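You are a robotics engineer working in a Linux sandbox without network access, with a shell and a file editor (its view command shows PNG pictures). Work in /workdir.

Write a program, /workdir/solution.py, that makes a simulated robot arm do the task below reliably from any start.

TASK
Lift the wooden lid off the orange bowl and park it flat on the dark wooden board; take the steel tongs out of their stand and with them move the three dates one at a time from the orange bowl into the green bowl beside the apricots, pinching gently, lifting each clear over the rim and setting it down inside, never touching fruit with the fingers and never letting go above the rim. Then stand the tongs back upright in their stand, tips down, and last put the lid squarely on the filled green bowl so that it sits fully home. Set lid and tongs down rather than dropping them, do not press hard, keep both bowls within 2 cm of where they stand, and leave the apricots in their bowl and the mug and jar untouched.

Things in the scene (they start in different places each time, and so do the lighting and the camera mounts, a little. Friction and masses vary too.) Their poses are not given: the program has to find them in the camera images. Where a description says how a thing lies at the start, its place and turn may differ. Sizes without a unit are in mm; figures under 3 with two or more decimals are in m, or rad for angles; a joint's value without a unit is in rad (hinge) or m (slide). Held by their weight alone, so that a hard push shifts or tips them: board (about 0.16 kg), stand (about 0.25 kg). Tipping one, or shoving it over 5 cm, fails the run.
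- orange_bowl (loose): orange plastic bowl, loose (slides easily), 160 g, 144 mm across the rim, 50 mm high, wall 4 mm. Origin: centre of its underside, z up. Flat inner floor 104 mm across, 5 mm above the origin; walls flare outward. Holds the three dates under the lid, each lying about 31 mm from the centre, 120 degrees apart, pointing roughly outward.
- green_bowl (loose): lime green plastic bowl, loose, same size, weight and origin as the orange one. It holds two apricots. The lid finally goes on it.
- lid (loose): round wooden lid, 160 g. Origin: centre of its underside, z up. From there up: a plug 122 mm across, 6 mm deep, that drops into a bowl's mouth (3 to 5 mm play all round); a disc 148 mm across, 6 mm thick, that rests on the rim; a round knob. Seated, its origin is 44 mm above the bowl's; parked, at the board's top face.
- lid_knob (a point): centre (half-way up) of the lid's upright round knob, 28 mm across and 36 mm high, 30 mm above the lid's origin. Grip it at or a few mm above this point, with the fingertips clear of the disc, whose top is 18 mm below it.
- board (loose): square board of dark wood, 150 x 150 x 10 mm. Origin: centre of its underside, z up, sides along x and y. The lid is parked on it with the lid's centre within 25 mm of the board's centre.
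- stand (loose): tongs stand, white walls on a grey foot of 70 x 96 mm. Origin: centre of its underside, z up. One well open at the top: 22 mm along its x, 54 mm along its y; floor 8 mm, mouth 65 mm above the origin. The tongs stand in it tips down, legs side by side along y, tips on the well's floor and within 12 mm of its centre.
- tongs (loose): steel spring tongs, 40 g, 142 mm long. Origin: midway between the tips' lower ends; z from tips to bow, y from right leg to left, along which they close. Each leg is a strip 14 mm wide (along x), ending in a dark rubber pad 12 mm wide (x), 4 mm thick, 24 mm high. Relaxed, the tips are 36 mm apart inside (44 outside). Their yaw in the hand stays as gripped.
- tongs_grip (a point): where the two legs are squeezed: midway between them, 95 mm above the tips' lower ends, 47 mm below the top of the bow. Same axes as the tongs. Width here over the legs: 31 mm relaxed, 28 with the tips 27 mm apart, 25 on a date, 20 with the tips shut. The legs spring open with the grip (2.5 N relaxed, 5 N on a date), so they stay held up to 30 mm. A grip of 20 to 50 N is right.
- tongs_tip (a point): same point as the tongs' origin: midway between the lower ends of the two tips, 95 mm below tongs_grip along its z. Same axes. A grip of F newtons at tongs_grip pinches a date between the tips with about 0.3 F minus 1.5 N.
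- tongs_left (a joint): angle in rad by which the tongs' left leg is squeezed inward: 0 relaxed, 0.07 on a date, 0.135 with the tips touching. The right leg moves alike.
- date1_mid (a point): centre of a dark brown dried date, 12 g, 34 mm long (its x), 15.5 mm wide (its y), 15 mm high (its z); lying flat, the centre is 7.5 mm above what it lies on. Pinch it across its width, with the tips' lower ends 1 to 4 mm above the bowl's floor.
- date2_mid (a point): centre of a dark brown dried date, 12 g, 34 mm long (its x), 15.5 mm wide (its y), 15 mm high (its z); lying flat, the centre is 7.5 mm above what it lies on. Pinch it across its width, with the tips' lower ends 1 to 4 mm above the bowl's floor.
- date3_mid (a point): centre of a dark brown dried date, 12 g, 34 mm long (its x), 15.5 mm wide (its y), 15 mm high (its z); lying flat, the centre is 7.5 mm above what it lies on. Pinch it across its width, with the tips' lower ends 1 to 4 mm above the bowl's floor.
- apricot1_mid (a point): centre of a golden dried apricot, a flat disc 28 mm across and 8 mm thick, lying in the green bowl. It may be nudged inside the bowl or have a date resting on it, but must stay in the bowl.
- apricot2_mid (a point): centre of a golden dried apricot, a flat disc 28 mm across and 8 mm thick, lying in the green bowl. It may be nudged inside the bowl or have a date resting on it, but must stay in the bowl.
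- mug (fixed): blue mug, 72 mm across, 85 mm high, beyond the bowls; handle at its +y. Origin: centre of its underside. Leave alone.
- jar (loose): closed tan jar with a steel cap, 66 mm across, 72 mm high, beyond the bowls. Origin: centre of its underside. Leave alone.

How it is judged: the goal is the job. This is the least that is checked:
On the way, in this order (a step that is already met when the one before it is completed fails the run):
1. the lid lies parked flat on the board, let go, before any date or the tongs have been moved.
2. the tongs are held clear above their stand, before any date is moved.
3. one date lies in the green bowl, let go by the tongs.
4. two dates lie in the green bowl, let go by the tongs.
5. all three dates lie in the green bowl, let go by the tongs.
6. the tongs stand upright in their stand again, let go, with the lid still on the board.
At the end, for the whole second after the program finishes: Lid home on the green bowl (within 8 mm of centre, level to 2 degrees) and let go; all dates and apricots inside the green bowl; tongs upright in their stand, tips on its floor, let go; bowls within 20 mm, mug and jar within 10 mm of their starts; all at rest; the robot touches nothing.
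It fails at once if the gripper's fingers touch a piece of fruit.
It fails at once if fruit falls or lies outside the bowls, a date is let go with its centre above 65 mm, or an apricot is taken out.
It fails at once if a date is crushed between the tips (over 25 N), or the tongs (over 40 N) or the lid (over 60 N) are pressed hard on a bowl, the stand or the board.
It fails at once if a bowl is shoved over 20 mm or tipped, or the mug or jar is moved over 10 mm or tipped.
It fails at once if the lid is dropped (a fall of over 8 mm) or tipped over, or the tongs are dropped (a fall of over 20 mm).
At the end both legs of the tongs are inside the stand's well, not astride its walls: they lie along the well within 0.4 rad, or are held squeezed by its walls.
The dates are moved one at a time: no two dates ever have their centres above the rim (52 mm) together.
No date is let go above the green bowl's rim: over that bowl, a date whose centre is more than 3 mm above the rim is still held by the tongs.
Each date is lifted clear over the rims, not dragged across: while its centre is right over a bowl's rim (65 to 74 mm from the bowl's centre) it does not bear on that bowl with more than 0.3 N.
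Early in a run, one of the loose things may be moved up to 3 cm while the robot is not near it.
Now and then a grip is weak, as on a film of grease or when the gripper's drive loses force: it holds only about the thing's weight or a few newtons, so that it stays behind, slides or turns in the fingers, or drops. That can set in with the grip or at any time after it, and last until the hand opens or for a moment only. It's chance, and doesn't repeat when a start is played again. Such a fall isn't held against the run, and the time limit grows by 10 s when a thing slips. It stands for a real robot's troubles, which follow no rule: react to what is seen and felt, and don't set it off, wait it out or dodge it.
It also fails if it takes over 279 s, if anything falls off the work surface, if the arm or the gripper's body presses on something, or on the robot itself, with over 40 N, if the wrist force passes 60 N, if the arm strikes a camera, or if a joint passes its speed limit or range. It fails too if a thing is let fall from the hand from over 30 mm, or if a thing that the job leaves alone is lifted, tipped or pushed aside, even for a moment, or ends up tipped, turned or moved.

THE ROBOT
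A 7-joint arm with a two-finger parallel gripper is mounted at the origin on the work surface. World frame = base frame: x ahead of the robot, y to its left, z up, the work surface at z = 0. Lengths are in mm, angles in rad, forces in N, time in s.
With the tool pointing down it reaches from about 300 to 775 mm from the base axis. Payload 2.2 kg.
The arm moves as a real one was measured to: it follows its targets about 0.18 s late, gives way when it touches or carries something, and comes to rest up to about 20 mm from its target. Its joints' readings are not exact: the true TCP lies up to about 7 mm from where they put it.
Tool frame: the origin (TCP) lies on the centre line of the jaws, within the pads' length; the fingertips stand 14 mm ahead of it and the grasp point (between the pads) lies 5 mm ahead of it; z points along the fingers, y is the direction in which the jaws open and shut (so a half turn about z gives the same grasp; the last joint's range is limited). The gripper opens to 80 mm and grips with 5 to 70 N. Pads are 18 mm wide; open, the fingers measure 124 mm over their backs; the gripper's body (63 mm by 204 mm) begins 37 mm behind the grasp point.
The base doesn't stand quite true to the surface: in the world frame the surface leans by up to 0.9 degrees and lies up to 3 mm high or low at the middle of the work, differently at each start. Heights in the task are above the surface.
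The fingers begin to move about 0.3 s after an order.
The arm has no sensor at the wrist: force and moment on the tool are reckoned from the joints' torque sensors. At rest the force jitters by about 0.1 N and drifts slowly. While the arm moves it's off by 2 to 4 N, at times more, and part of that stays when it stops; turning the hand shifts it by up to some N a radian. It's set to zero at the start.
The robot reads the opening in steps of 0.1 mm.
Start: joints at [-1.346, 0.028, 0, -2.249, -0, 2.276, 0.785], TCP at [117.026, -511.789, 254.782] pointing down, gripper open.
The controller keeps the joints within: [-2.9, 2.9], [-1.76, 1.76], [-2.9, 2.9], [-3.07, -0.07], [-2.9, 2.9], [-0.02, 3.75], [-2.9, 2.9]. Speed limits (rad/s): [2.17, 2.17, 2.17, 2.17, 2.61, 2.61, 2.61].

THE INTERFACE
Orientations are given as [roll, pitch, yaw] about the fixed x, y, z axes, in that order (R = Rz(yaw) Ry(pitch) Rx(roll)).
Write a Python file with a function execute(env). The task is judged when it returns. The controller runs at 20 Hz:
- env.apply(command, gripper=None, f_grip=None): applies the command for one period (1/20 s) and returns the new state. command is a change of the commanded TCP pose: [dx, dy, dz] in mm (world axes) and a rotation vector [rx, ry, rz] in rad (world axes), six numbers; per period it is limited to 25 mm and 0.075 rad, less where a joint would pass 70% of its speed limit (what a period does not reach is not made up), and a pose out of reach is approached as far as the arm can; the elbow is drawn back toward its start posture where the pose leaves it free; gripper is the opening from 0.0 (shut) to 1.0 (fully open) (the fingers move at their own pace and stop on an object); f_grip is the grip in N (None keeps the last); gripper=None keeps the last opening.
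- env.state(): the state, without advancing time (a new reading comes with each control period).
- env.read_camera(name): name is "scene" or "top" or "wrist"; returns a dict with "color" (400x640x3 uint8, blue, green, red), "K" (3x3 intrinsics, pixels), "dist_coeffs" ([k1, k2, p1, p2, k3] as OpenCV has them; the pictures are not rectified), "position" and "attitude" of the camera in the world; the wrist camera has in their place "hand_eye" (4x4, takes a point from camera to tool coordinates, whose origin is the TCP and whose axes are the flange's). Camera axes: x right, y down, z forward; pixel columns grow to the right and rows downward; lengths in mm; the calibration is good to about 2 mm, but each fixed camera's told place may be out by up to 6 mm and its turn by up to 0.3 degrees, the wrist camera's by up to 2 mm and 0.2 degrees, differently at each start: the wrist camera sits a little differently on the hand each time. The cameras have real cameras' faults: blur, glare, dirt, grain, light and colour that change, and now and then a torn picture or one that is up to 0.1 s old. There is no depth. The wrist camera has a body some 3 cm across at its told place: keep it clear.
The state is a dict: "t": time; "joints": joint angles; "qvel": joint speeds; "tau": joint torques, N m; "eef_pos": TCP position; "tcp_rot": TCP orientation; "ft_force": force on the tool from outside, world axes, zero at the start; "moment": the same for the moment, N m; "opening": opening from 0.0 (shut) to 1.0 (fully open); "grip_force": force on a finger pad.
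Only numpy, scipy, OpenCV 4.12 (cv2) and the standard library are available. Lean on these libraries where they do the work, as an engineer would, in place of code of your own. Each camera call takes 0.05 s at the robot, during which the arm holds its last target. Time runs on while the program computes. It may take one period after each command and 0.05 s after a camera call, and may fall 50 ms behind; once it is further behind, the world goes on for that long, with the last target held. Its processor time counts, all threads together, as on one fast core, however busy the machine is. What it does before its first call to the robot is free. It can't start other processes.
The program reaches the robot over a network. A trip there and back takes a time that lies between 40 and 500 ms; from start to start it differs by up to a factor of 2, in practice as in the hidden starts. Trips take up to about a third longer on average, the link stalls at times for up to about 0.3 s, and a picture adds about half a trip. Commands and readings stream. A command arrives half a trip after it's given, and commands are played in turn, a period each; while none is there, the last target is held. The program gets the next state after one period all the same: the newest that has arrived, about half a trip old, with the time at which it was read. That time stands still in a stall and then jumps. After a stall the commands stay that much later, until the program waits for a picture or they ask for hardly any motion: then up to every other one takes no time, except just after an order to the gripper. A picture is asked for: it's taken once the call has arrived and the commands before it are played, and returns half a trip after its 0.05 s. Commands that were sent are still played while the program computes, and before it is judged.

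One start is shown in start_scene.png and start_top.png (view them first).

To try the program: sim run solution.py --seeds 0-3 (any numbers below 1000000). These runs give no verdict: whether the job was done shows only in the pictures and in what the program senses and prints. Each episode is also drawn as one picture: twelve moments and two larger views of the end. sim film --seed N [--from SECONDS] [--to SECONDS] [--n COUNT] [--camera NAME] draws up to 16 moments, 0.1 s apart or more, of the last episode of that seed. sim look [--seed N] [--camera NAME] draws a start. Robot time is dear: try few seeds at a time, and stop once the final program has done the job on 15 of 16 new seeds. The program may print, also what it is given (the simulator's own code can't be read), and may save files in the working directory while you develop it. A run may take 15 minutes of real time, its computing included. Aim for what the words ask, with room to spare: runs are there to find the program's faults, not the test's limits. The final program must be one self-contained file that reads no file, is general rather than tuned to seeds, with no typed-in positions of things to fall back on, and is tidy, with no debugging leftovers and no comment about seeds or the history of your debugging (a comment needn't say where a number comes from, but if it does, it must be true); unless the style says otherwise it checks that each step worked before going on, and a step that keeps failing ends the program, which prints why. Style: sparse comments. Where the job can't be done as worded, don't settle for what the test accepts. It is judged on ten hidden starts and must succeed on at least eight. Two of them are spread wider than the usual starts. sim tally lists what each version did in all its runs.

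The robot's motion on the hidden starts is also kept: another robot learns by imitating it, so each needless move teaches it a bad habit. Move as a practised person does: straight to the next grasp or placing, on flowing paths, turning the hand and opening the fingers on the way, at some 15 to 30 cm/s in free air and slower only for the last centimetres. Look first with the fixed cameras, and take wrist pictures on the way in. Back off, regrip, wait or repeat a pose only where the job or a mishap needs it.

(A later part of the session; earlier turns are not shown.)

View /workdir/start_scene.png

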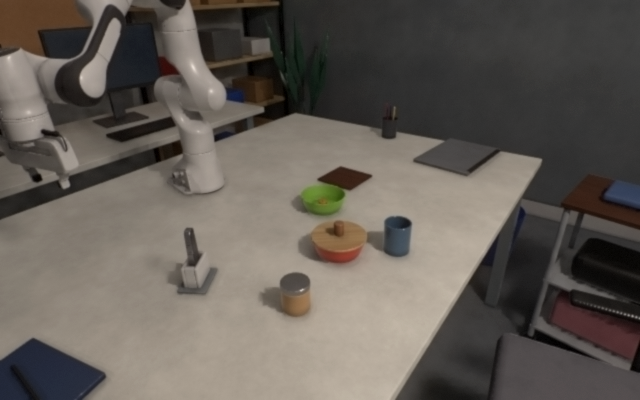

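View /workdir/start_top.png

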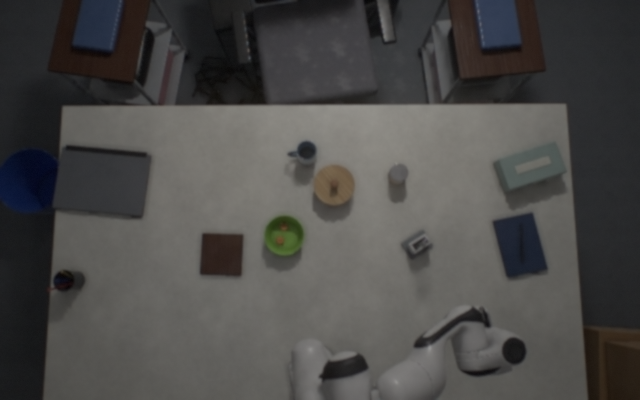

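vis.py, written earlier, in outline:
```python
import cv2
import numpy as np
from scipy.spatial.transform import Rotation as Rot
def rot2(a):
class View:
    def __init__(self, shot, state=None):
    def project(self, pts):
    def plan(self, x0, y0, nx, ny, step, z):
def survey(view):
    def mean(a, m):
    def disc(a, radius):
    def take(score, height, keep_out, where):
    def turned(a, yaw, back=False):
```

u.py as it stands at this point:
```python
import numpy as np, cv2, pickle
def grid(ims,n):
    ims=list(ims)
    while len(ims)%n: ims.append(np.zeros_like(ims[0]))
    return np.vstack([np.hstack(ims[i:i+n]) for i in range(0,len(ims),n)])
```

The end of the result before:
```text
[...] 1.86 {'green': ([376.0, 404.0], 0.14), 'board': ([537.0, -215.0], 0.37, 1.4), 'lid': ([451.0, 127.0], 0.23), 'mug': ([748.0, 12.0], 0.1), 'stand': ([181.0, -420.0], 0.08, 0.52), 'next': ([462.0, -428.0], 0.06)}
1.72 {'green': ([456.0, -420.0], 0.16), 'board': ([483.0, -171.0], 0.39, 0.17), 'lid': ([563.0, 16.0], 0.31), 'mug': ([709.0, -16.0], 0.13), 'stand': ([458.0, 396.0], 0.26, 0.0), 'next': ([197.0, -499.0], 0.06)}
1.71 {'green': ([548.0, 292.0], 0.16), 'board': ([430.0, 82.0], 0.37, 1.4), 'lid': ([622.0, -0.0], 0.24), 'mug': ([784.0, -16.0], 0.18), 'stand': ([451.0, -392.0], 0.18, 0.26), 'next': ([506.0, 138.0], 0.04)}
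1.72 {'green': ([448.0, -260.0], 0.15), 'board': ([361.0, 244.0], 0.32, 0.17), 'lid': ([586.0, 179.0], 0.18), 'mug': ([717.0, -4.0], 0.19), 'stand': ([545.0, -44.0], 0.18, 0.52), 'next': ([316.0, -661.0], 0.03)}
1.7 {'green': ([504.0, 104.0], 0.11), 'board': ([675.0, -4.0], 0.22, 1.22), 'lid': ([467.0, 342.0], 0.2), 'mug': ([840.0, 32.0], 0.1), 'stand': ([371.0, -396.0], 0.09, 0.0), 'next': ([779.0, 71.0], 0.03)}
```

```bash
cd /workdir; cat > p1.py <<'E'
import sys; sys.path.insert(0,'/workdir')
import numpy as np, cv2, pickle, os
from vis import *
def down(y): return Rot.from_euler('xyz',[np.pi,0,y])
def execute(env):
    s=env.state(); log=[]; pics=[]
    top=env.read_camera('top'); S=survey(View(top))
    cmd=np.array([117.026,-511.789,254.782,-1.346])
    def step(d):
        nonlocal cmd
        cmd=cmd+d; s=env.apply([*d[:3],0,0,d[3]]); log.append((cmd.copy(),s))
    def go(p,T,w=20):
        a=cmd.copy(); n=int(T*20)
        for i in range(1,n+1):
            u=i/n; step(a+(np.array(p)-a)*(u**3*(10-15*u+6*u*u))-cmd)
        for i in range(w): step(np.zeros(4))
    def pic(n):
        c=env.read_camera('wrist'); pics.append((n,c,env.state(),len(log)))
    st=S['stand'][0]; y=S['stand'][3]; y=(y+np.pi/2)%np.pi-np.pi/2
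    go([*st,230,y],3); pic('stand'); go([*st,185,y],1); pic('stand')
    for d in ([2,0,0,0],[2,0,0,0],[0,2,0,0],[0,2,0,0],[0,0,2,0],[0,0,2,0],[-2,0,0,0],[-2,0,0,0],[-2,0,0,0],[0,-2,0,0],[0,-2,0,0],[0,-2,0,0],[0,0,-2,0],[0,0,-2,0],[0,0,-2,0]): go(cmd+d,.2,12)
    p=S['lid'][0]; a=np.arctan2(p[1],p[0]); go([*p,190,a],2.5); pic('lid'); go([*p,140,a],1); pic('lid'); go([*p,190,a],1,0)
    p=S['green'][0]; a=np.arctan2(p[1],p[0]); go([*p,190,a],2.5); pic('green'); go([*p,190,a+1.5],1.5); pic('green');go([*p,130,a+1.5],3); pic('green')
    i=0
    while os.path.exists(f'd/p1_{i}.pkl'): i+=1
    pickle.dump((S,log,pics),open(f'd/p1_{i}.pkl','wb'))
E
sim run p1.py --seeds 2-3; python3 -c "
from u import *
o=[]
for i in range(2):
    S,log,pics=pickle.load(open(f'd/p1_{i}.pkl','rb'))
    o+=[p[1]['color'] for k,p in enumerate(pics) if k!=5]
cv2.imwrite('a.png',grid(o,3))
for k,(c,s) in enumerate(log):
    if k%4==0: print(k,round(s['t'],2),c.round(2),(s['eef_pos']-c[:3]).round(1),(s['tcp_rot']%(2*np.pi)-[np.pi,0,c[3]]+np.pi).__mod__(2*np.pi).__sub__(np.pi).round(3),s['ft_force'].round(1))
"
```

View /workdir/a.png

```text
seed 2: ran (38.37 s, 0.67 s of it while the program computed)
  peaks (forces smoothed over 0.04 s; joint_speed as a share of its limit): {'wrist_N': 0.94, 'joint_speed': 0.56}
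seed 3: ran (37.32 s, 0.49 s of it while the program computed)
  peaks (forces smoothed over 0.04 s; joint_speed as a share of its limit): {'wrist_N': 0.91, 'joint_speed': 0.54}
seed 2 drawn, picture: /workdir/pics/film_14_2.png
seed 3 drawn, picture: /workdir/pics/film_14_3.png
2 run
0 0.93 [ 117.04 -511.76  254.78   -1.35] [-0.1  0.4 -2.2] [ 0.     0.004 -0.   ] [ 0.1 -0.3  0. ]
4 1.14 [ 119.06 -507.96  254.66   -1.34] [-2.1 -3.4 -2.1] [ 0.     0.004 -0.007] [ 0.1 -0.3  0.3]
8 1.34 [ 127.68 -491.75  254.12   -1.31] [-10.5 -19.1  -2.1] [ 0.     0.006 -0.035] [-0.  -0.5  0.2]
12 1.54 [ 145.67 -457.93  253.01   -1.25] [-21.4 -44.7  -5.9] [ 0.     0.018 -0.079] [-0.4 -3.   0.2]
16 1.73 [ 173.79 -405.05  251.27   -1.16] [-32.  -73.6  -7.5] [-0.     0.028 -0.128] [-1.6  0.1 -0.5]
20 1.94 [ 211.2  -334.7   248.95   -1.03] [-39.1 -95.9  -5.7] [-0.005  0.033 -0.163] [-0.3 -1.8  0. ]
24 2.14 [ 255.83 -250.77  246.19   -0.88] [ -43.  -111.6   -3.3] [-0.001  0.038 -0.191] [-0.  -1.2 -0.1]
28 2.34 [ 304.75 -158.79  243.16   -0.72] [ -44.4 -118.    -1.5] [ 0.008  0.034 -0.192] [ 0.3 -1.4 -1.1]
32 2.54 [354.55 -65.14 240.08  -0.55] [ -48.8 -118.    -0.2] [ 0.008  0.023 -0.189] [-0.1 -0.8 -1. ]
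36 2.73 [ 4.0173e+02  2.3570e+01  2.3716e+02 -3.9000e-01] [ -59.8 -118.9    0.7] [-0.002  0.015 -0.189] [ 2.3  1.  -1.8]
40 2.93 [ 4.4307e+02  1.0132e+02  2.3460e+02 -2.5000e-01] [ -68.4 -111.7    4.5] [-0.02  -0.009 -0.171] [-0.6  0.5 -1.1]
44 3.12 [ 4.7603e+02  1.6330e+02  2.3257e+02 -1.4000e-01] [-65.8 -97.2   7.4] [-0.023 -0.02  -0.145] [-0.9  0.6 -1.5]
48 3.34 [ 4.9909e+02  2.0667e+02  2.3114e+02 -6.0000e-02] [-50.9 -70.4   5.9] [-0.024 -0.016 -0.092] [1.5 1.9 0.3]
52 3.54 [ 5.1218e+02  2.3128e+02  2.3033e+02 -2.0000e-02] [-34.8 -45.9   1.9] [-0.005 -0.017 -0.05 ] [-0.2  1.9 -0.1]
56 3.73 [517.02 240.37 230.03  -0.  ] [-22.1 -25.1  -2.3] [ 0.011 -0.01  -0.016] [-0.6  1.8 -0.4]
60 3.93 [517.48 241.25 230.     0.  ] [-13.2 -12.5  -4.6] [ 0.018 -0.003  0.004] [-0.1  1.3  0.7]
64 4.14 [517.48 241.25 230.     0.  ] [-10.1 -10.2  -5.1] [ 0.015 -0.003  0.006] [ 0.7 -0.5  1.2]
68 4.34 [517.48 241.25 230.     0.  ] [ -9.  -10.5  -5.7] [ 0.009 -0.005  0.006] [1.8 0.9 1.2]
72 4.54 [517.48 241.25 230.     0.  ] [ -8.3 -10.9  -6.6] [ 0.004 -0.006  0.006] [1.3 2.1 2.9]
76 4.73 [517.48 241.25 230.     0.  ] [ -7.6 -11.2  -7.2] [-0.001 -0.008  0.006] [2.  1.7 1.9]
80 5.22 [517.48 241.25 229.95   0.  ] [ -6.8 -11.2  -8.1] [-0.006 -0.008  0.002] [0.9 0.8 1.1]
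84 5.42 [517.48 241.25 225.34   0.  ] [ -6.7 -11.1  -3.7] [-0.006 -0.008  0.   ] [-0.   1.6  1.8]
88 5.62 [517.48 241.25 211.69   0.  ] [ -6.8 -11.4   9.1] [-0.009 -0.007 -0.002] [-0.6  1.3  1.3]
92 5.82 [517.48 241.25 195.58   0.  ] [ -7.7 -11.6  19.1] [-0.014  0.001 -0.001] [-1.   0.4  1.6]
96 6.02 [517.48 241.25 186.2    0.  ] [ -6.6 -10.5  13.3] [-0.01   0.007 -0.002] [-0.1  1.7 -1.1]
100 6.22 [517.48 241.25 185.     0.  ] [ -5.8 -10.2   0.1] [-0.008  0.012 -0.003] [1.3 0.5 0.3]
104 6.42 [517.48 241.25 185.     0.  ] [ -5.5 -10.4  -3.9] [-0.011  0.012 -0.003] [ 0.9  0.  -0.6]
108 6.62 [517.48 241.25 185.     0.  ] [ -5.4 -10.3  -4.4] [-0.014  0.01  -0.002] [-1.1  0.  -0.9]
112 6.82 [517.48 241.25 185.     0.  ] [ -5.4 -10.2  -4.9] [-0.015  0.01  -0.005] [ 0.5  0.3 -0.6]
116 7.01 [517.48 241.25 185.     0.  ] [ -5.4 -10.1  -5.2] [-0.016  0.01  -0.008] [0.1 0.4 0.4]
120 7.37 [517.69 241.25 185.     0.  ] [ -5.6 -10.   -5.8] [-0.017  0.01  -0.012] [-1.5  1.8  0.4]
124 7.56 [519.48 241.25 185.     0.  ] [ -7.4 -10.   -5.9] [-0.017  0.009 -0.013] [-2.   1.3  0.5]
128 7.77 [519.48 241.25 185.     0.  ] [ -6.9 -10.7  -6.2] [-0.017  0.009 -0.014] [-1.3  1.1 -0.7]
132 7.96 [519.48 241.25 185.     0.  ] [ -6.9 -10.8  -6.4] [-0.017  0.009 -0.014] [-1.3  0.9 -0.5]
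136 8.17 [519.69 241.25 185.     0.  ] [ -7.2 -10.7  -6.6] [-0.018  0.009 -0.014] [-0.9  1.  -0.2]
140 8.37 [521.48 241.25 185.     0.  ] [ -8.9 -10.8  -6.7] [-0.018  0.009 -0.014] [-1.2  1.2 -0.2]
144 8.57 [521.48 241.25 185.     0.  ] [ -8.5 -11.4  -6.8] [-0.018  0.009 -0.014] [-0.5  0.3 -0.7]
148 8.77 [521.48 241.25 185.     0.  ] [ -8.4 -11.6  -7. ] [-0.018  0.009 -0.014] [-0.4 -0.1 -0.9]
152 8.97 [521.48 241.45 185.     0.  ] [ -8.5 -11.7  -7.1] [-0.018  0.009 -0.014] [ 0.5  0.1 -0.9]
156 9.17 [521.48 243.25 185.     0.  ] [ -8.5 -13.3  -7.2] [-0.018  0.009 -0.014] [ 0.3 -0.8 -0.7]
160 9.35 [521.48 243.25 185.     0.  ] [ -9.  -12.1  -7.2] [-0.018  0.009 -0.013] [ 0.2  0.2 -0.2]
164 9.57 [521.48 243.25 185.     0.  ] [ -9.2 -11.6  -7.3] [-0.018  0.009 -0.013] [-1.1 -0.5  0.3]
168 9.76 [521.48 243.45 185.     0.  ] [ -9.1 -12.   -7.3] [-0.018  0.009 -0.014] [-0.8  0.1  0.8]
172 9.97 [521.48 245.25 185.     0.  ] [ -9.1 -13.8  -7.3] [-0.019  0.009 -0.014] [-0.9  0.   0.4]
176 10.17 [521.48 245.25 185.     0.  ] [ -9.2 -12.9  -7.1] [-0.018  0.008 -0.013] [-0.2 -0.1 -1. ]
180 10.36 [521.48 245.25 185.     0.  ] [ -9.4 -11.8  -6.9] [-0.018  0.008 -0.012] [ 0.1 -0.1 -1.3]
184 10.57 [521.48 245.25 185.21   0.  ] [ -9.3 -11.9  -7.1] [-0.018  0.008 -0.013] [-0.5 -0.6 -1.2]
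188 10.77 [521.48 245.25 187.     0.  ] [ -9.2 -12.   -8.9] [-0.018  0.008 -0.014] [ 0.2 -0.2 -1.1]
192 10.97 [521.48 245.25 187.     0.  ] [ -8.8 -11.7  -8.4] [-0.018  0.007 -0.014] [ 0.7 -0.9 -1.3]
196 11.17 [521.48 245.25 187.     0.  ] [ -8.3 -11.5  -8. ] [-0.017  0.006 -0.014] [ 0.7 -0.6 -0.7]
200 11.36 [521.48 245.25 187.21   0.  ] [ -8.3 -11.5  -8.2] [-0.017  0.006 -0.014] [ 0.5 -0.8 -0.5]
204 11.56 [521.48 245.25 189.     0.  ] [ -8.3 -11.5 -10. ] [-0.017  0.006 -0.014] [ 0.4 -0.9 -0.5]
208 11.76 [521.48 245.25 189.     0.  ] [ -7.9 -11.3  -9.6] [-0.017  0.005 -0.014] [ 1.5 -0.7  0.3]
212 11.97 [521.48 245.25 189.     0.  ] [ -7.4 -11.1  -9.1] [-0.016  0.004 -0.014] [ 1.4 -0.3  0.9]
216 12.17 [521.27 245.25 189.     0.  ] [ -7.1 -11.1  -9.1] [-0.016  0.004 -0.014] [ 1.5 -0.3  0.7]
220 12.37 [519.48 245.25 189.     0.  ] [ -5.4 -11.1  -9.1] [-0.016  0.004 -0.014] [ 1.6 -0.4  0.8]
224 12.57 [519.48 245.25 189.     0.  ] [ -5.5 -10.7  -9.1] [-0.016  0.004 -0.014] [ 1.4 -0.6  0.3]
228 12.77 [519.48 245.25 189.     0.  ] [ -5.7 -10.3  -9.1] [-0.016  0.004 -0.013] [ 0.6 -0.9  0.6]
232 12.97 [519.27 245.25 189.     0.  ] [ -5.5 -10.3  -9.1] [-0.016  0.004 -0.014] [ 0.5 -0.9  0.7]
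236 13.17 [517.48 245.25 189.     0.  ] [ -3.7 -10.4  -9.1] [-0.016  0.004 -0.014] [ 0.4 -1.   0.6]
240 13.37 [517.48 245.25 189.     0.  ] [ -3.9 -10.   -9.2] [-0.016  0.004 -0.013] [ 0.4 -0.9  0.6]
244 13.57 [517.48 245.25 189.     0.  ] [-4.1 -9.5 -9.2] [-0.016  0.004 -0.013] [-0.8 -0.8  0.5]
248 13.77 [517.27 245.25 189.     0.  ] [-3.9 -9.6 -9.2] [-0.016  0.004 -0.013] [ 0.1 -0.7 -0.1]
252 13.97 [515.48 245.25 189.     0.  ] [-2.1 -9.6 -9.2] [-0.017  0.004 -0.014] [ 0.3 -0.7 -0.2]
256 14.16 [515.48 245.25 189.     0.  ] [-2.3 -9.1 -9.2] [-0.016  0.004 -0.013] [ 1.4 -0.3 -0.2]
260 14.37 [515.48 245.25 189.     0.  ] [-2.5 -8.8 -9.2] [-0.016  0.004 -0.013] [ 1.   0.4 -0.5]
264 14.56 [515.48 245.04 189.     0.  ] [-2.4 -8.7 -9.2] [-0.017  0.004 -0.013] [ 1.1  0.6 -0.4]
268 14.76 [515.48 243.25 189.     0.  ] [-2.4 -6.9 -9.2] [-0.017  0.004 -0.013] [ 1.2  1.  -0.6]
272 14.96 [515.48 243.25 189.     0.  ] [-1.9 -8.  -9.2] [-0.017  0.004 -0.013] [ 0.8  1.3 -0.4]
276 15.17 [515.48 243.25 189.     0.  ] [-1.6 -8.6 -9.2] [-0.017  0.004 -0.014] [-1.   2.3 -0.1]
280 15.37 [515.48 243.04 189.     0.  ] [-1.6 -8.4 -9.2] [-0.017  0.004 -0.014] [-0.6  2.5 -0.1]
284 15.57 [515.48 241.25 189.     0.  ] [-1.6 -6.6 -9.2] [-0.017  0.004 -0.014] [-0.8  2.8  0.5]
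288 15.76 [515.48 241.25 189.     0.  ] [-1.1 -7.7 -9.2] [-0.017  0.004 -0.014] [-1.   1.8 -0.5]
292 15.96 [515.48 241.25 189.     0.  ] [-0.9 -8.2 -9.2] [-0.017  0.004 -0.014] [-1.3  3.2  0.1]
296 16.16 [515.48 241.04 189.     0.  ] [-0.9 -8.  -9.2] [-0.017  0.004 -0.014] [-1.4  3.2  0.2]
300 16.37 [515.48 239.25 189.     0.  ] [-0.9 -6.2 -9.2] [-0.017  0.004 -0.014] [-1.1  3.1  0.1]
304 16.57 [515.48 239.25 189.     0.  ] [-0.4 -7.3 -9.2] [-0.017  0.004 -0.013] [-0.4  2.9  0.5]
308 16.77 [515.48 239.25 189.     0.  ] [-0.2 -7.8 -9.2] [-0.017  0.004 -0.014] [-0.5  2.1 -0.2]
312 16.97 [515.48 239.25 188.79   0.  ] [-0.2 -7.8 -9. ] [-0.017  0.004 -0.014] [-0.7  1.8 -0.1]
316 17.17 [515.48 239.25 187.     0.  ] [-0.2 -7.8 -7.2] [-0.017  0.004 -0.014] [-0.8  2.  -0.4]
320 17.37 [515.48 239.25 187.     0.  ] [-0.4 -7.9 -7.4] [-0.017  0.004 -0.014] [-1.   2.1 -0.2]
324 17.57 [515.48 239.25 187.     0.  ] [-0.6 -8.  -7.6] [-0.017  0.005 -0.014] [-0.4  1.7 -1.4]
328 17.76 [515.48 239.25 186.79   0.  ] [-0.6 -8.  -7.4] [-0.017  0.005 -0.014] [-0.2  1.7 -1.2]
332 17.97 [515.48 239.25 185.     0.  ] [-0.7 -8.  -5.7] [-0.017  0.005 -0.014] [-0.1  1.7 -0.9]
336 18.17 [515.48 239.25 185.     0.  ] [-1.3 -8.4 -6.4] [-0.018  0.006 -0.014] [0.6 1.9 0.4]
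340 18.36 [515.48 239.25 185.     0.  ] [-1.6 -8.5 -6.6] [-0.018  0.007 -0.014] [0.4 2.7 1.3]
344 18.56 [515.48 239.25 184.79   0.  ] [-1.6 -8.5 -6.4] [-0.018  0.007 -0.014] [0.3 2.7 1.2]
348 18.76 [515.48 239.25 183.     0.  ] [-1.6 -8.5 -4.6] [-0.018  0.007 -0.014] [0.2 2.9 1.1]
352 18.95 [515.48 239.25 183.     0.  ] [-2.2 -8.8 -5.3] [-0.019  0.008 -0.014] [0.1 3.3 0.7]
356 19.16 [515.48 239.25 183.     0.  ] [-2.5 -8.9 -5.5] [-0.019  0.009 -0.014] [-0.6  3.2  0.2]
360 19.36 [515.49 239.21 183.    -0.  ] [-2.5 -8.9 -5.5] [-0.019  0.009 -0.014] [-0.5  3.2  0.2]
364 19.56 [515.95 235.49 183.06  -0.  ] [-2.9 -5.2 -5.6] [-0.019  0.009 -0.011] [-0.8  3.3  0.1]
368 19.77 [ 5.1788e+02  2.2009e+02  1.8331e+02 -1.0000e-02] [-4.4  8.1 -6.2] [-0.02   0.01  -0.001] [ 0.9  2.1 -0.4]
372 19.97 [ 5.2175e+02  1.8914e+02  1.8380e+02 -4.0000e-02] [-5.7 28.6 -8.6] [-0.022  0.01   0.015] [ 0.9  3.9 -2.6]
376 20.17 [ 5.2754e+02  1.4290e+02  1.8454e+02 -7.0000e-02] [ -6.6  49.1 -10.5] [-0.024  0.012  0.031] [-1.4  2.4 -1. ]
380 20.37 [ 5.3481e+02  8.4750e+01  1.8547e+02 -1.2000e-01] [ -6.9  62.2 -10.4] [-0.024  0.013  0.043] [-0.   1.2 -1.2]
384 20.57 [ 5.429e+02  2.013e+01  1.865e+02 -1.700e-01] [-7.8 68.3 -9.7] [-0.025  0.013  0.049] [-1.6  1.5 -1.1]
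388 20.77 [ 5.5099e+02 -4.4490e+01  1.8753e+02 -2.2000e-01] [-9.9 67.3 -9.3] [-0.023  0.013  0.05 ] [ 1.7  0.9 -0.3]
392 20.96 [ 5.5826e+02 -1.0264e+02  1.8846e+02 -2.6000e-01] [-16.8  62.3  -8.5] [-0.02   0.011  0.046] [ 0.5  1.1 -0.5]
396 21.17 [ 5.6405e+02 -1.4888e+02  1.8920e+02 -3.0000e-01] [-19.4  47.   -3.1] [-0.014 -0.006  0.033] [-2.1  1.   0.1]
400 21.36 [ 5.6792e+02 -1.7983e+02  1.8969e+02 -3.2000e-01] [-18.4  31.9  -2.3] [-0.014 -0.012  0.02 ] [ 0.7 -0.1 -0.2]
404 21.56 [ 5.6985e+02 -1.9523e+02  1.8994e+02 -3.3000e-01] [-15.3  13.   -3.5] [-0.016 -0.011  0.005] [ 0.8 -0.6  0. ]
408 21.76 [ 5.7031e+02 -1.9895e+02  1.9000e+02 -3.4000e-01] [-12.3  -3.1  -4.2] [-0.019 -0.01  -0.008] [ 0.2  0.2 -1. ]
412 21.95 [ 5.7032e+02 -1.9898e+02  1.9000e+02 -3.4000e-01] [-10.4  -9.2  -4.5] [-0.019 -0.009 -0.014] [ 1.3 -1.7 -0.4]
416 22.17 [ 5.7032e+02 -1.9898e+02  1.9000e+02 -3.4000e-01] [-9.  -8.1 -4.6] [-0.014 -0.009 -0.013] [0.2 0.6 0.2]
420 22.36 [ 5.7032e+02 -1.9898e+02  1.9000e+02 -3.4000e-01] [-8.6 -7.4 -4.8] [-0.01  -0.009 -0.013] [0.4 0.7 0.1]
424 22.56 [ 5.7032e+02 -1.9898e+02  1.9000e+02 -3.4000e-01] [-8.4 -7.2 -5. ] [-0.006 -0.009 -0.013] [-0.1 -1.2 -0.6]
428 22.76 [ 5.7032e+02 -1.9898e+02  1.9000e+02 -3.4000e-01] [-8.2 -6.9 -5.2] [-0.002 -0.009 -0.014] [-0.3 -1.5  0.1]
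432 23.1 [ 5.7032e+02 -1.9898e+02  1.8867e+02 -3.4000e-01] [-7.9 -6.5 -4. ] [ 0.003 -0.009 -0.014] [-0.5 -0.   1. ]
436 23.31 [ 5.7032e+02 -1.9898e+02  1.7824e+02 -3.4000e-01] [-7.8 -6.2  6.1] [ 0.005 -0.008 -0.014] [-1.1  0.4  1.3]
440 23.5 [ 5.7032e+02 -1.9898e+02  1.6034e+02 -3.4000e-01] [-9.  -5.6 18.9] [ 0.006  0.    -0.014] [-1.2 -0.7  1.9]
444 23.71 [ 5.7032e+02 -1.9898e+02  1.4518e+02 -3.4000e-01] [-9.7 -5.7 18.3] [ 0.006  0.009 -0.014] [-0.7  0.6  0.8]
448 23.91 [ 5.7032e+02 -1.9898e+02  1.4006e+02 -3.4000e-01] [-9.3 -6.   4.8] [ 0.004  0.012 -0.014] [0.1 2.  0.5]
452 24.1 [ 5.7032e+02 -1.9898e+02  1.4000e+02 -3.4000e-01] [-9.4 -5.9 -4.5] [ 0.004  0.014 -0.013] [0.2 0.5 0.9]
456 24.31 [ 5.7032e+02 -1.9898e+02  1.4000e+02 -3.4000e-01] [-9.4 -6.  -5.1] [ 0.004  0.014 -0.011] [1.3 0.3 0.9]
460 24.5 [ 5.7032e+02 -1.9898e+02  1.4000e+02 -3.4000e-01] [-9.4 -6.2 -5.2] [ 0.005  0.014 -0.01 ] [1.5 0.2 0.7]
464 24.7 [ 5.7032e+02 -1.9898e+02  1.4000e+02 -3.4000e-01] [-9.4 -6.2 -5.3] [ 0.005  0.014 -0.008] [ 1.6 -0.5  1.1]
468 24.91 [ 5.7032e+02 -1.9898e+02  1.4000e+02 -3.4000e-01] [-9.4 -6.2 -5.4] [ 0.005  0.014 -0.006] [ 1.5 -0.8  1.6]
472 25.37 [ 5.7032e+02 -1.9898e+02  1.4133e+02 -3.4000e-01] [-9.5 -6.3 -6.8] [ 0.006  0.014 -0.004] [ 1.5 -0.5  0.2]
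476 25.56 [ 5.7032e+02 -1.9898e+02  1.5176e+02 -3.4000e-01] [ -9.2  -6.3 -17. ] [ 0.006  0.013 -0.003] [ 0.9 -0.3  1.2]
480 25.77 [ 5.7032e+02 -1.9898e+02  1.6966e+02 -3.4000e-01] [ -6.2  -7.6 -31. ] [ 0.005  0.005 -0.001] [ 1.   0.6 -0.5]
484 25.97 [ 5.7032e+02 -1.9898e+02  1.8482e+02 -3.4000e-01] [ -3.4  -8.5 -32.2] [ 0.005 -0.005  0.002] [-0.1  1.4  0.3]
488 26.17 [ 5.7032e+02 -1.9898e+02  1.8994e+02 -3.4000e-01] [ -3.   -8.6 -18.4] [ 0.007 -0.007  0.004] [-0.2 -0.8  1.6]
492 26.37 [ 5.6994e+02 -1.9917e+02  1.9000e+02 -3.4000e-01] [-3.1 -8.3 -8.8] [ 0.008 -0.009  0.005] [-1.5  0.  -1. ]
496 26.56 [ 5.6613e+02 -2.0103e+02  1.9000e+02 -3.4000e-01] [ 0.5 -6.6 -8.5] [ 0.008 -0.008  0.012] [-1.4 -1.2 -1.9]
500 26.77 [ 5.5615e+02 -2.0591e+02  1.9000e+02 -3.6000e-01] [10.3 -2.2 -8.5] [ 0.008 -0.008  0.029] [-1.6 -2.  -1.2]
504 26.97 [ 5.3928e+02 -2.1415e+02  1.9000e+02 -3.9000e-01] [25.9  3.  -8.5] [ 0.008 -0.008  0.051] [-0.4  0.8 -0.4]
508 27.16 [ 5.1636e+02 -2.2535e+02  1.9000e+02 -4.3000e-01] [42.3  7.9 -9.9] [ 0.009 -0.002  0.076] [ 2.3  1.5 -0.5]
512 27.37 [ 4.8937e+02 -2.3855e+02  1.9000e+02 -4.7000e-01] [ 51.8  11.9 -10.3] [0.01  0.011 0.094] [-0.5  2.4 -0.6]
516 27.55 [ 460.95 -252.44  190.     -0.52] [58.8 14.7 -9.2] [0.009 0.018 0.108] [ 0.1 -0.3 -0.9]
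520 27.77 [ 433.95 -265.63  190.     -0.56] [56.  12.4 -8.9] [0.008 0.019 0.104] [ 0.6 -1.5 -0.4]
524 27.97 [ 411.04 -276.83  190.     -0.6 ] [49.9  9.2 -8.9] [0.008 0.021 0.093] [3.  1.4 0.1]
528 28.16 [ 394.17 -285.08  190.     -0.63] [40.4  5.2 -8.6] [0.009 0.021 0.075] [ 0.5  0.1 -0.2]
532 28.36 [ 384.19 -289.95  190.     -0.65] [27.  -0.5 -8.3] [0.009 0.021 0.051] [ 0.7 -0.6  1.6]
536 28.57 [ 380.37 -291.82  190.     -0.65] [13.2 -6.  -7.9] [0.009 0.021 0.028] [ 1.2 -0.8 -1. ]
540 28.76 [ 380.   -292.    190.     -0.66] [ 4.2 -9.4 -7.7] [0.009 0.021 0.012] [0.5 0.4 0.1]
544 28.96 [ 380.   -292.    190.     -0.66] [  0.1 -11.   -7.6] [0.009 0.021 0.005] [ 0.3  1.1 -0. ]
548 29.17 [ 380.   -292.    190.     -0.66] [ -0.8 -11.5  -7.7] [0.009 0.021 0.003] [ 0.8 -0.8 -0.3]
552 29.37 [ 380.   -292.    190.     -0.66] [ -0.8 -11.5  -7.7] [0.01  0.021 0.003] [ 0.4 -0.6 -0.2]
556 29.57 [ 380.   -292.    190.     -0.66] [ -0.8 -11.4  -7.7] [0.01  0.021 0.004] [ 0.1 -0.8  0. ]
560 30.04 [ 380.   -292.    190.     -0.65] [ -0.8 -11.4  -7.8] [0.01  0.021 0.004] [-0.4 -1.1  0.2]
564 30.24 [ 380.  -292.   190.    -0.6] [ -0.8 -11.4  -7.8] [ 0.01   0.021 -0.049] [-0.1 -1.   0.4]
568 30.44 [ 380.   -292.    190.     -0.41] [ -0.3 -10.9  -7.8] [ 0.007  0.021 -0.222] [ 0.1 -0.5  0.4]
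572 30.63 [ 3.80e+02 -2.92e+02  1.90e+02 -9.00e-02] [  0.2 -10.1  -7.7] [ 0.009  0.02  -0.406] [ 0.6 -0.6 -0. ]
576 30.63 [ 3.80e+02 -2.92e+02  1.90e+02  2.80e-01] [  0.2 -10.1  -7.7] [ 0.009  0.02  -0.777] [ 0.6 -0.6 -0. ]
580 31.05 [ 380.  -292.   190.     0.6] [ -0.5 -11.2  -7.6] [ 0.016  0.015 -0.74 ] [ 1.9  0.4 -0.1]
584 31.24 [ 380.   -292.    190.      0.79] [  0.1 -10.4  -7.7] [ 0.019  0.011 -0.721] [-0.9  1.3 -1. ]
588 31.43 [ 380.   -292.    190.      0.84] [ -0.4 -11.1  -7.7] [ 0.021  0.005 -0.501] [-0.8  0.7 -0.7]
592 31.64 [ 380.   -292.    190.      0.84] [ -0.6 -11.3  -7.7] [ 0.022 -0.    -0.266] [-1.2  1.7  1. ]
596 31.85 [ 380.   -292.    190.      0.84] [ -0.2 -10.8  -7.7] [ 0.022 -0.003 -0.166] [-1.2  2.8 -1.3]
600 32.04 [ 380.   -292.    190.      0.84] [  0.2 -10.3  -7.7] [ 0.022 -0.003 -0.148] [-2.7  1.7 -0.9]
604 32.25 [ 380.   -292.    190.      0.84] [  0.3 -10.1  -7.7] [ 0.022 -0.003 -0.145] [-2.2  1.8 -1.2]
608 32.45 [ 380.   -292.    190.      0.84] [  0.3 -10.2  -7.7] [ 0.022 -0.004 -0.145] [-2.3  1.7 -1.2]
612 33.01 [ 380.   -292.    189.93    0.84] [  0.3 -10.2  -7.7] [ 0.022 -0.004 -0.145] [-2.4  1.5 -1.1]
616 33.2 [ 380.   -292.    189.21    0.84] [  0.3 -10.1  -6.9] [ 0.022 -0.004 -0.145] [-2.7  1.5 -1. ]
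620 33.4 [ 380.   -292.    187.24    0.84] [  0.1 -10.   -5.2] [ 0.022 -0.004 -0.145] [-2.7  1.3 -1.4]
624 33.61 [ 380.   -292.    183.79    0.84] [-0.3 -9.7 -2.5] [ 0.021 -0.004 -0.145] [-2.3  1.7  0.3]
628 33.8 [ 380.   -292.    178.85    0.84] [-1.  -9.1  1.1] [ 0.02  -0.004 -0.145] [-0.8  1.1  0.9]
632 34.01 [ 380.   -292.    172.66    0.84] [-2.3 -8.1  5. ] [ 0.017 -0.005 -0.145] [-0.4 -0.7 -0.1]
636 34.21 [ 380.   -292.    165.59    0.84] [-3.5 -7.2  8.5] [ 0.014 -0.005 -0.145] [-0.7  1.4 -0.4]
640 34.41 [ 380.   -292.    158.13    0.84] [-3.8 -6.9  9.4] [ 0.014 -0.005 -0.145] [ 0.3  1.9 -1.1]
644 34.61 [ 380.   -292.    150.8     0.84] [-3.9 -7.   8.8] [ 0.014 -0.004 -0.145] [-1.9  2.4 -0.3]
648 34.81 [ 380.   -292.    144.11    0.84] [-3.8 -7.2  9.7] [ 0.015 -0.003 -0.145] [-1.9  0.4 -0.8]
652 35.0 [ 380.   -292.    138.5     0.84] [-3.7 -7.3 10. ] [ 0.014 -0.003 -0.145] [-2.6  0.8  0.8]
656 35.2 [ 380.   -292.    134.29    0.84] [-3.8 -7.3  7.6] [ 0.014 -0.003 -0.145] [-1.4  2.7 -0. ]
660 35.41 [ 380.   -292.    131.6     0.84] [-3.8 -7.4  4.5] [ 0.014 -0.002 -0.145] [-1.4 -1.3 -1.4]
664 35.6 [ 380.   -292.    130.31    0.84] [-3.8 -7.4  2.1] [ 0.015 -0.002 -0.145] [-0.3  0.  -1.4]
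668 35.81 [ 380.   -292.    130.      0.84] [-3.8 -7.4  0.1] [ 0.015 -0.002 -0.145] [0.7 2.  0.8]
672 36.01 [ 380.   -292.    130.      0.84] [-3.8 -7.4 -0.8] [ 0.015 -0.002 -0.145] [ 0.8  2.1 -0.3]
676 36.21 [ 380.   -292.    130.      0.84] [-3.8 -7.4 -0.9] [ 0.015 -0.002 -0.145] [ 0.1  2.1 -0.4]
680 36.41 [ 380.   -292.    130.      0.84] [-3.8 -7.4 -0.9] [ 0.015 -0.002 -0.145] [-0.1  2.  -0.3]
684 36.61 [ 380.   -292.    130.      0.84] [-3.8 -7.4 -0.9] [ 0.015 -0.002 -0.145] [-0.1  1.9 -0.4]
688 36.8 [ 380.   -292.    130.      0.84] [-3.8 -7.4 -0.9] [ 0.015 -0.002 -0.145] [-0.1  1.9 -0.3]
```

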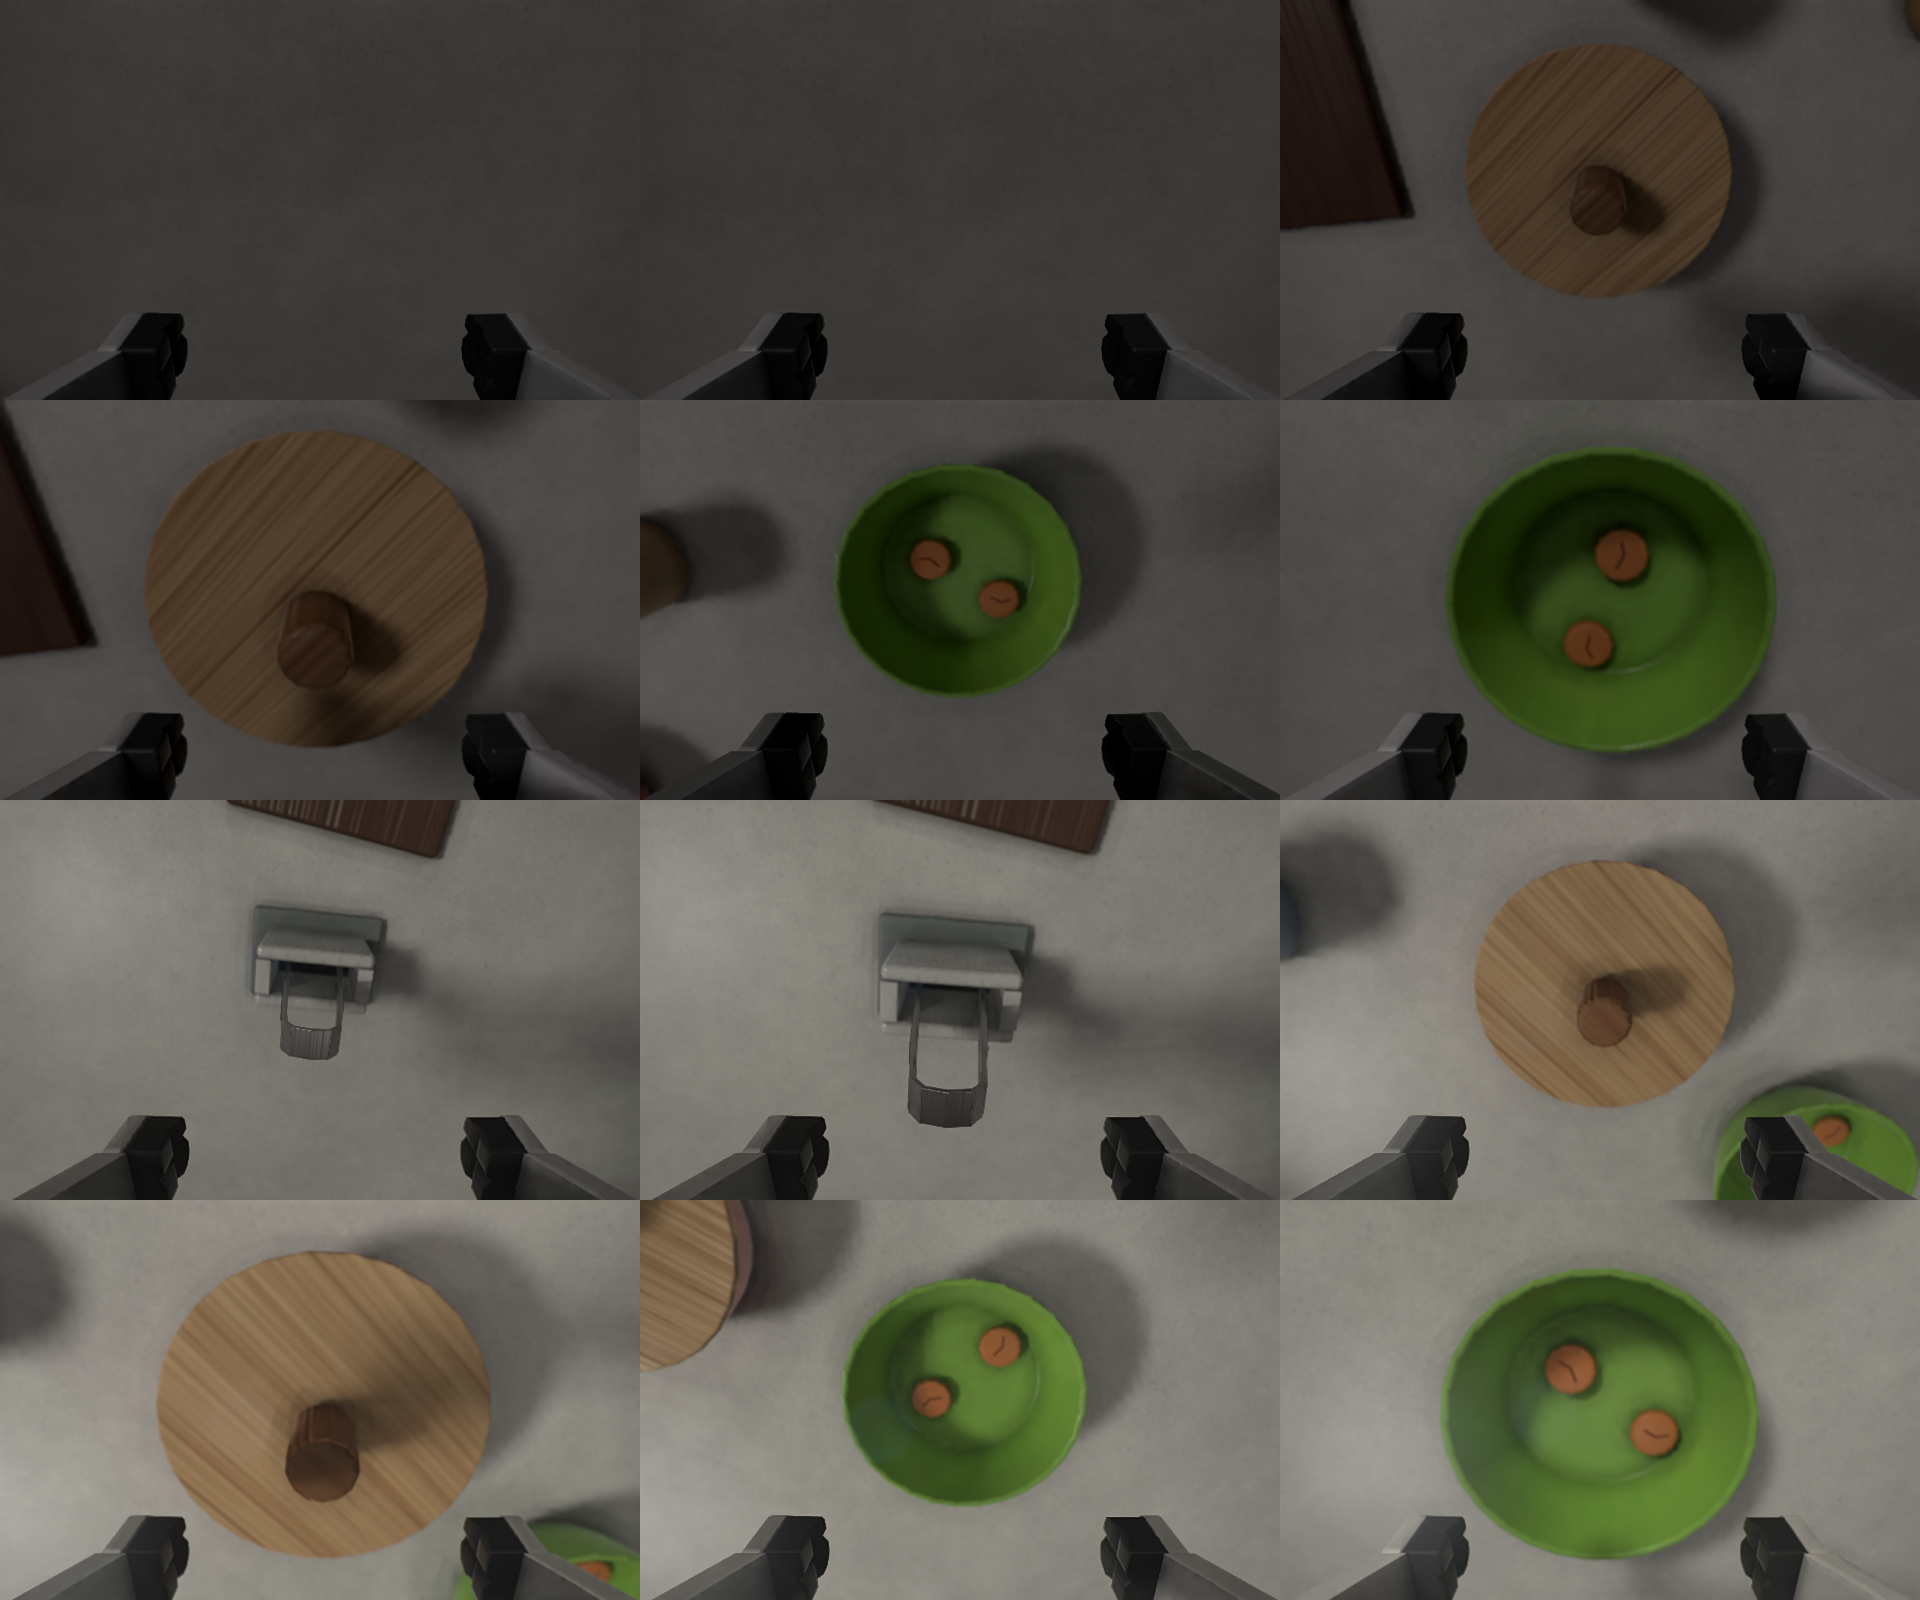

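```bash
cd /workdir; cat >> u.py <<'E'
def plot(rows,name='a.png',W=1800,H=170):
    o=[]
    for title,*curves in rows:
        im=np.full((H,W,3),255,np.uint8)
        x0=min(c[0].min() for c in curves);x1=max(c[0].max() for c in curves);y0=min(c[1].min() for c in curves);y1=max(c[1].max() for c in curves)+1e-9
        f=lambda x,y:np.stack([(x-x0)/(x1-x0)*(W-1),(H-5)-(y-y0)/(y1-y0)*(H-10)],-1).astype(np.int32)
        cv2.polylines(im,[f(np.array([x0,x1]),np.zeros(2))],False,(180,180,180))
        for t in np.arange(np.ceil(x0),x1,1 if x1-x0<50 else 5):
            p=f(np.array([t,t]),np.array([y0,y1]));cv2.polylines(im,[p],False,(230,230,230));cv2.putText(im,str(int(t)),(int(p[0,0]),H-3),0,.35,(90,90,90))
        for c,col in zip(curves,[(255,0,0),(0,150,0),(0,0,255),(0,0,0),(200,0,200)]): cv2.polylines(im,[f(*c)],False,col,1,cv2.LINE_AA)
        cv2.putText(im,f'{title} [{y0:.3g},{y1:.3g}]',(5,15),0,.5,(0,0,0)); im[-1]=0; o.append(im)
    cv2.imwrite(name,np.vstack(o))
E
cat > kin.py <<'E'
import numpy as np
from scipy.spatial.transform import Rotation as Rot
DH=[(0,333,0),(0,0,-1),(0,316,1),(82.5,0,1),(-82.5,384,-1),(0,0,1),(88,107+98.2,1)]
Q0=np.array([-1.346, 0.028, 0, -2.249, -0, 2.276, 0.785])
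def fk(q):
    R=np.eye(3);p=np.zeros(3);Z=[];P=[]
    for (a,d,s),t in zip(DH,q+np.array([0,0,0,0,0,0,-np.pi/4])):
        c=1-abs(s);ct,st=np.cos(t),np.sin(t)
        p=p+R@[a,-s*d,c*d]; R=R@np.array([[ct,-st,0],[st*c,ct*c,-s],[st*s,ct*s,c]]);Z.append(R[:,2]);P.append(p)
    Z=np.array(Z);J=np.vstack([np.cross(Z,p-np.array(P)).T,Z.T])
    return p,R,J
def ik(q,p,R,g=0.0):
    for i in range(3):
        a,B,J=fk(q);J[:3]/=1000
        e=np.r_[(p-a)/1000,Rot.from_matrix(R@B.T).as_rotvec()];Ji=np.linalg.pinv(J)
        q=q+Ji@e+(g*(np.eye(7)-Ji@J)@(Q0-q) if i==0 else 0)
    return q
E
cat > t2.py <<'E'
from u import *; from kin import *
print(fk(Q0)[0])
S,log,pics=pickle.load(open('d/p1_1.pkl','rb'))
t=np.array([s['t'] for c,s in log]);Q=np.array([s['joints'] for c,s in log])
print(np.abs([fk(s['joints'])[0]-s['eef_pos'] for c,s in log]).max(0), np.mean([fk(s['joints'])[1].T@(fk(s['joints'])[0]-s['eef_pos']) for c,s in log],0))
C=[]
for g in (0.02,0.1,0.3):
    q=Q0;c_=[]
    for c,s in log: q=ik(q,c[:3],Rot.from_euler('xyz',[np.pi,0,c[3]]).as_matrix(),g);c_.append(q)
    C.append(np.array(c_))
plot([(f'q{j+1}',(t,Q[:,j]),*[(t+.3,c[:,j]) for c in C]) for j in range(7)])
E
python3 t2.py
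```

View /workdir/a.png

```text
[ 116.98352546 -511.60235513  254.85026127]
[0.0075237  0.0134382  0.39999632] [-9.22135219e-15  3.80216222e-13 -4.00000000e-01]
```

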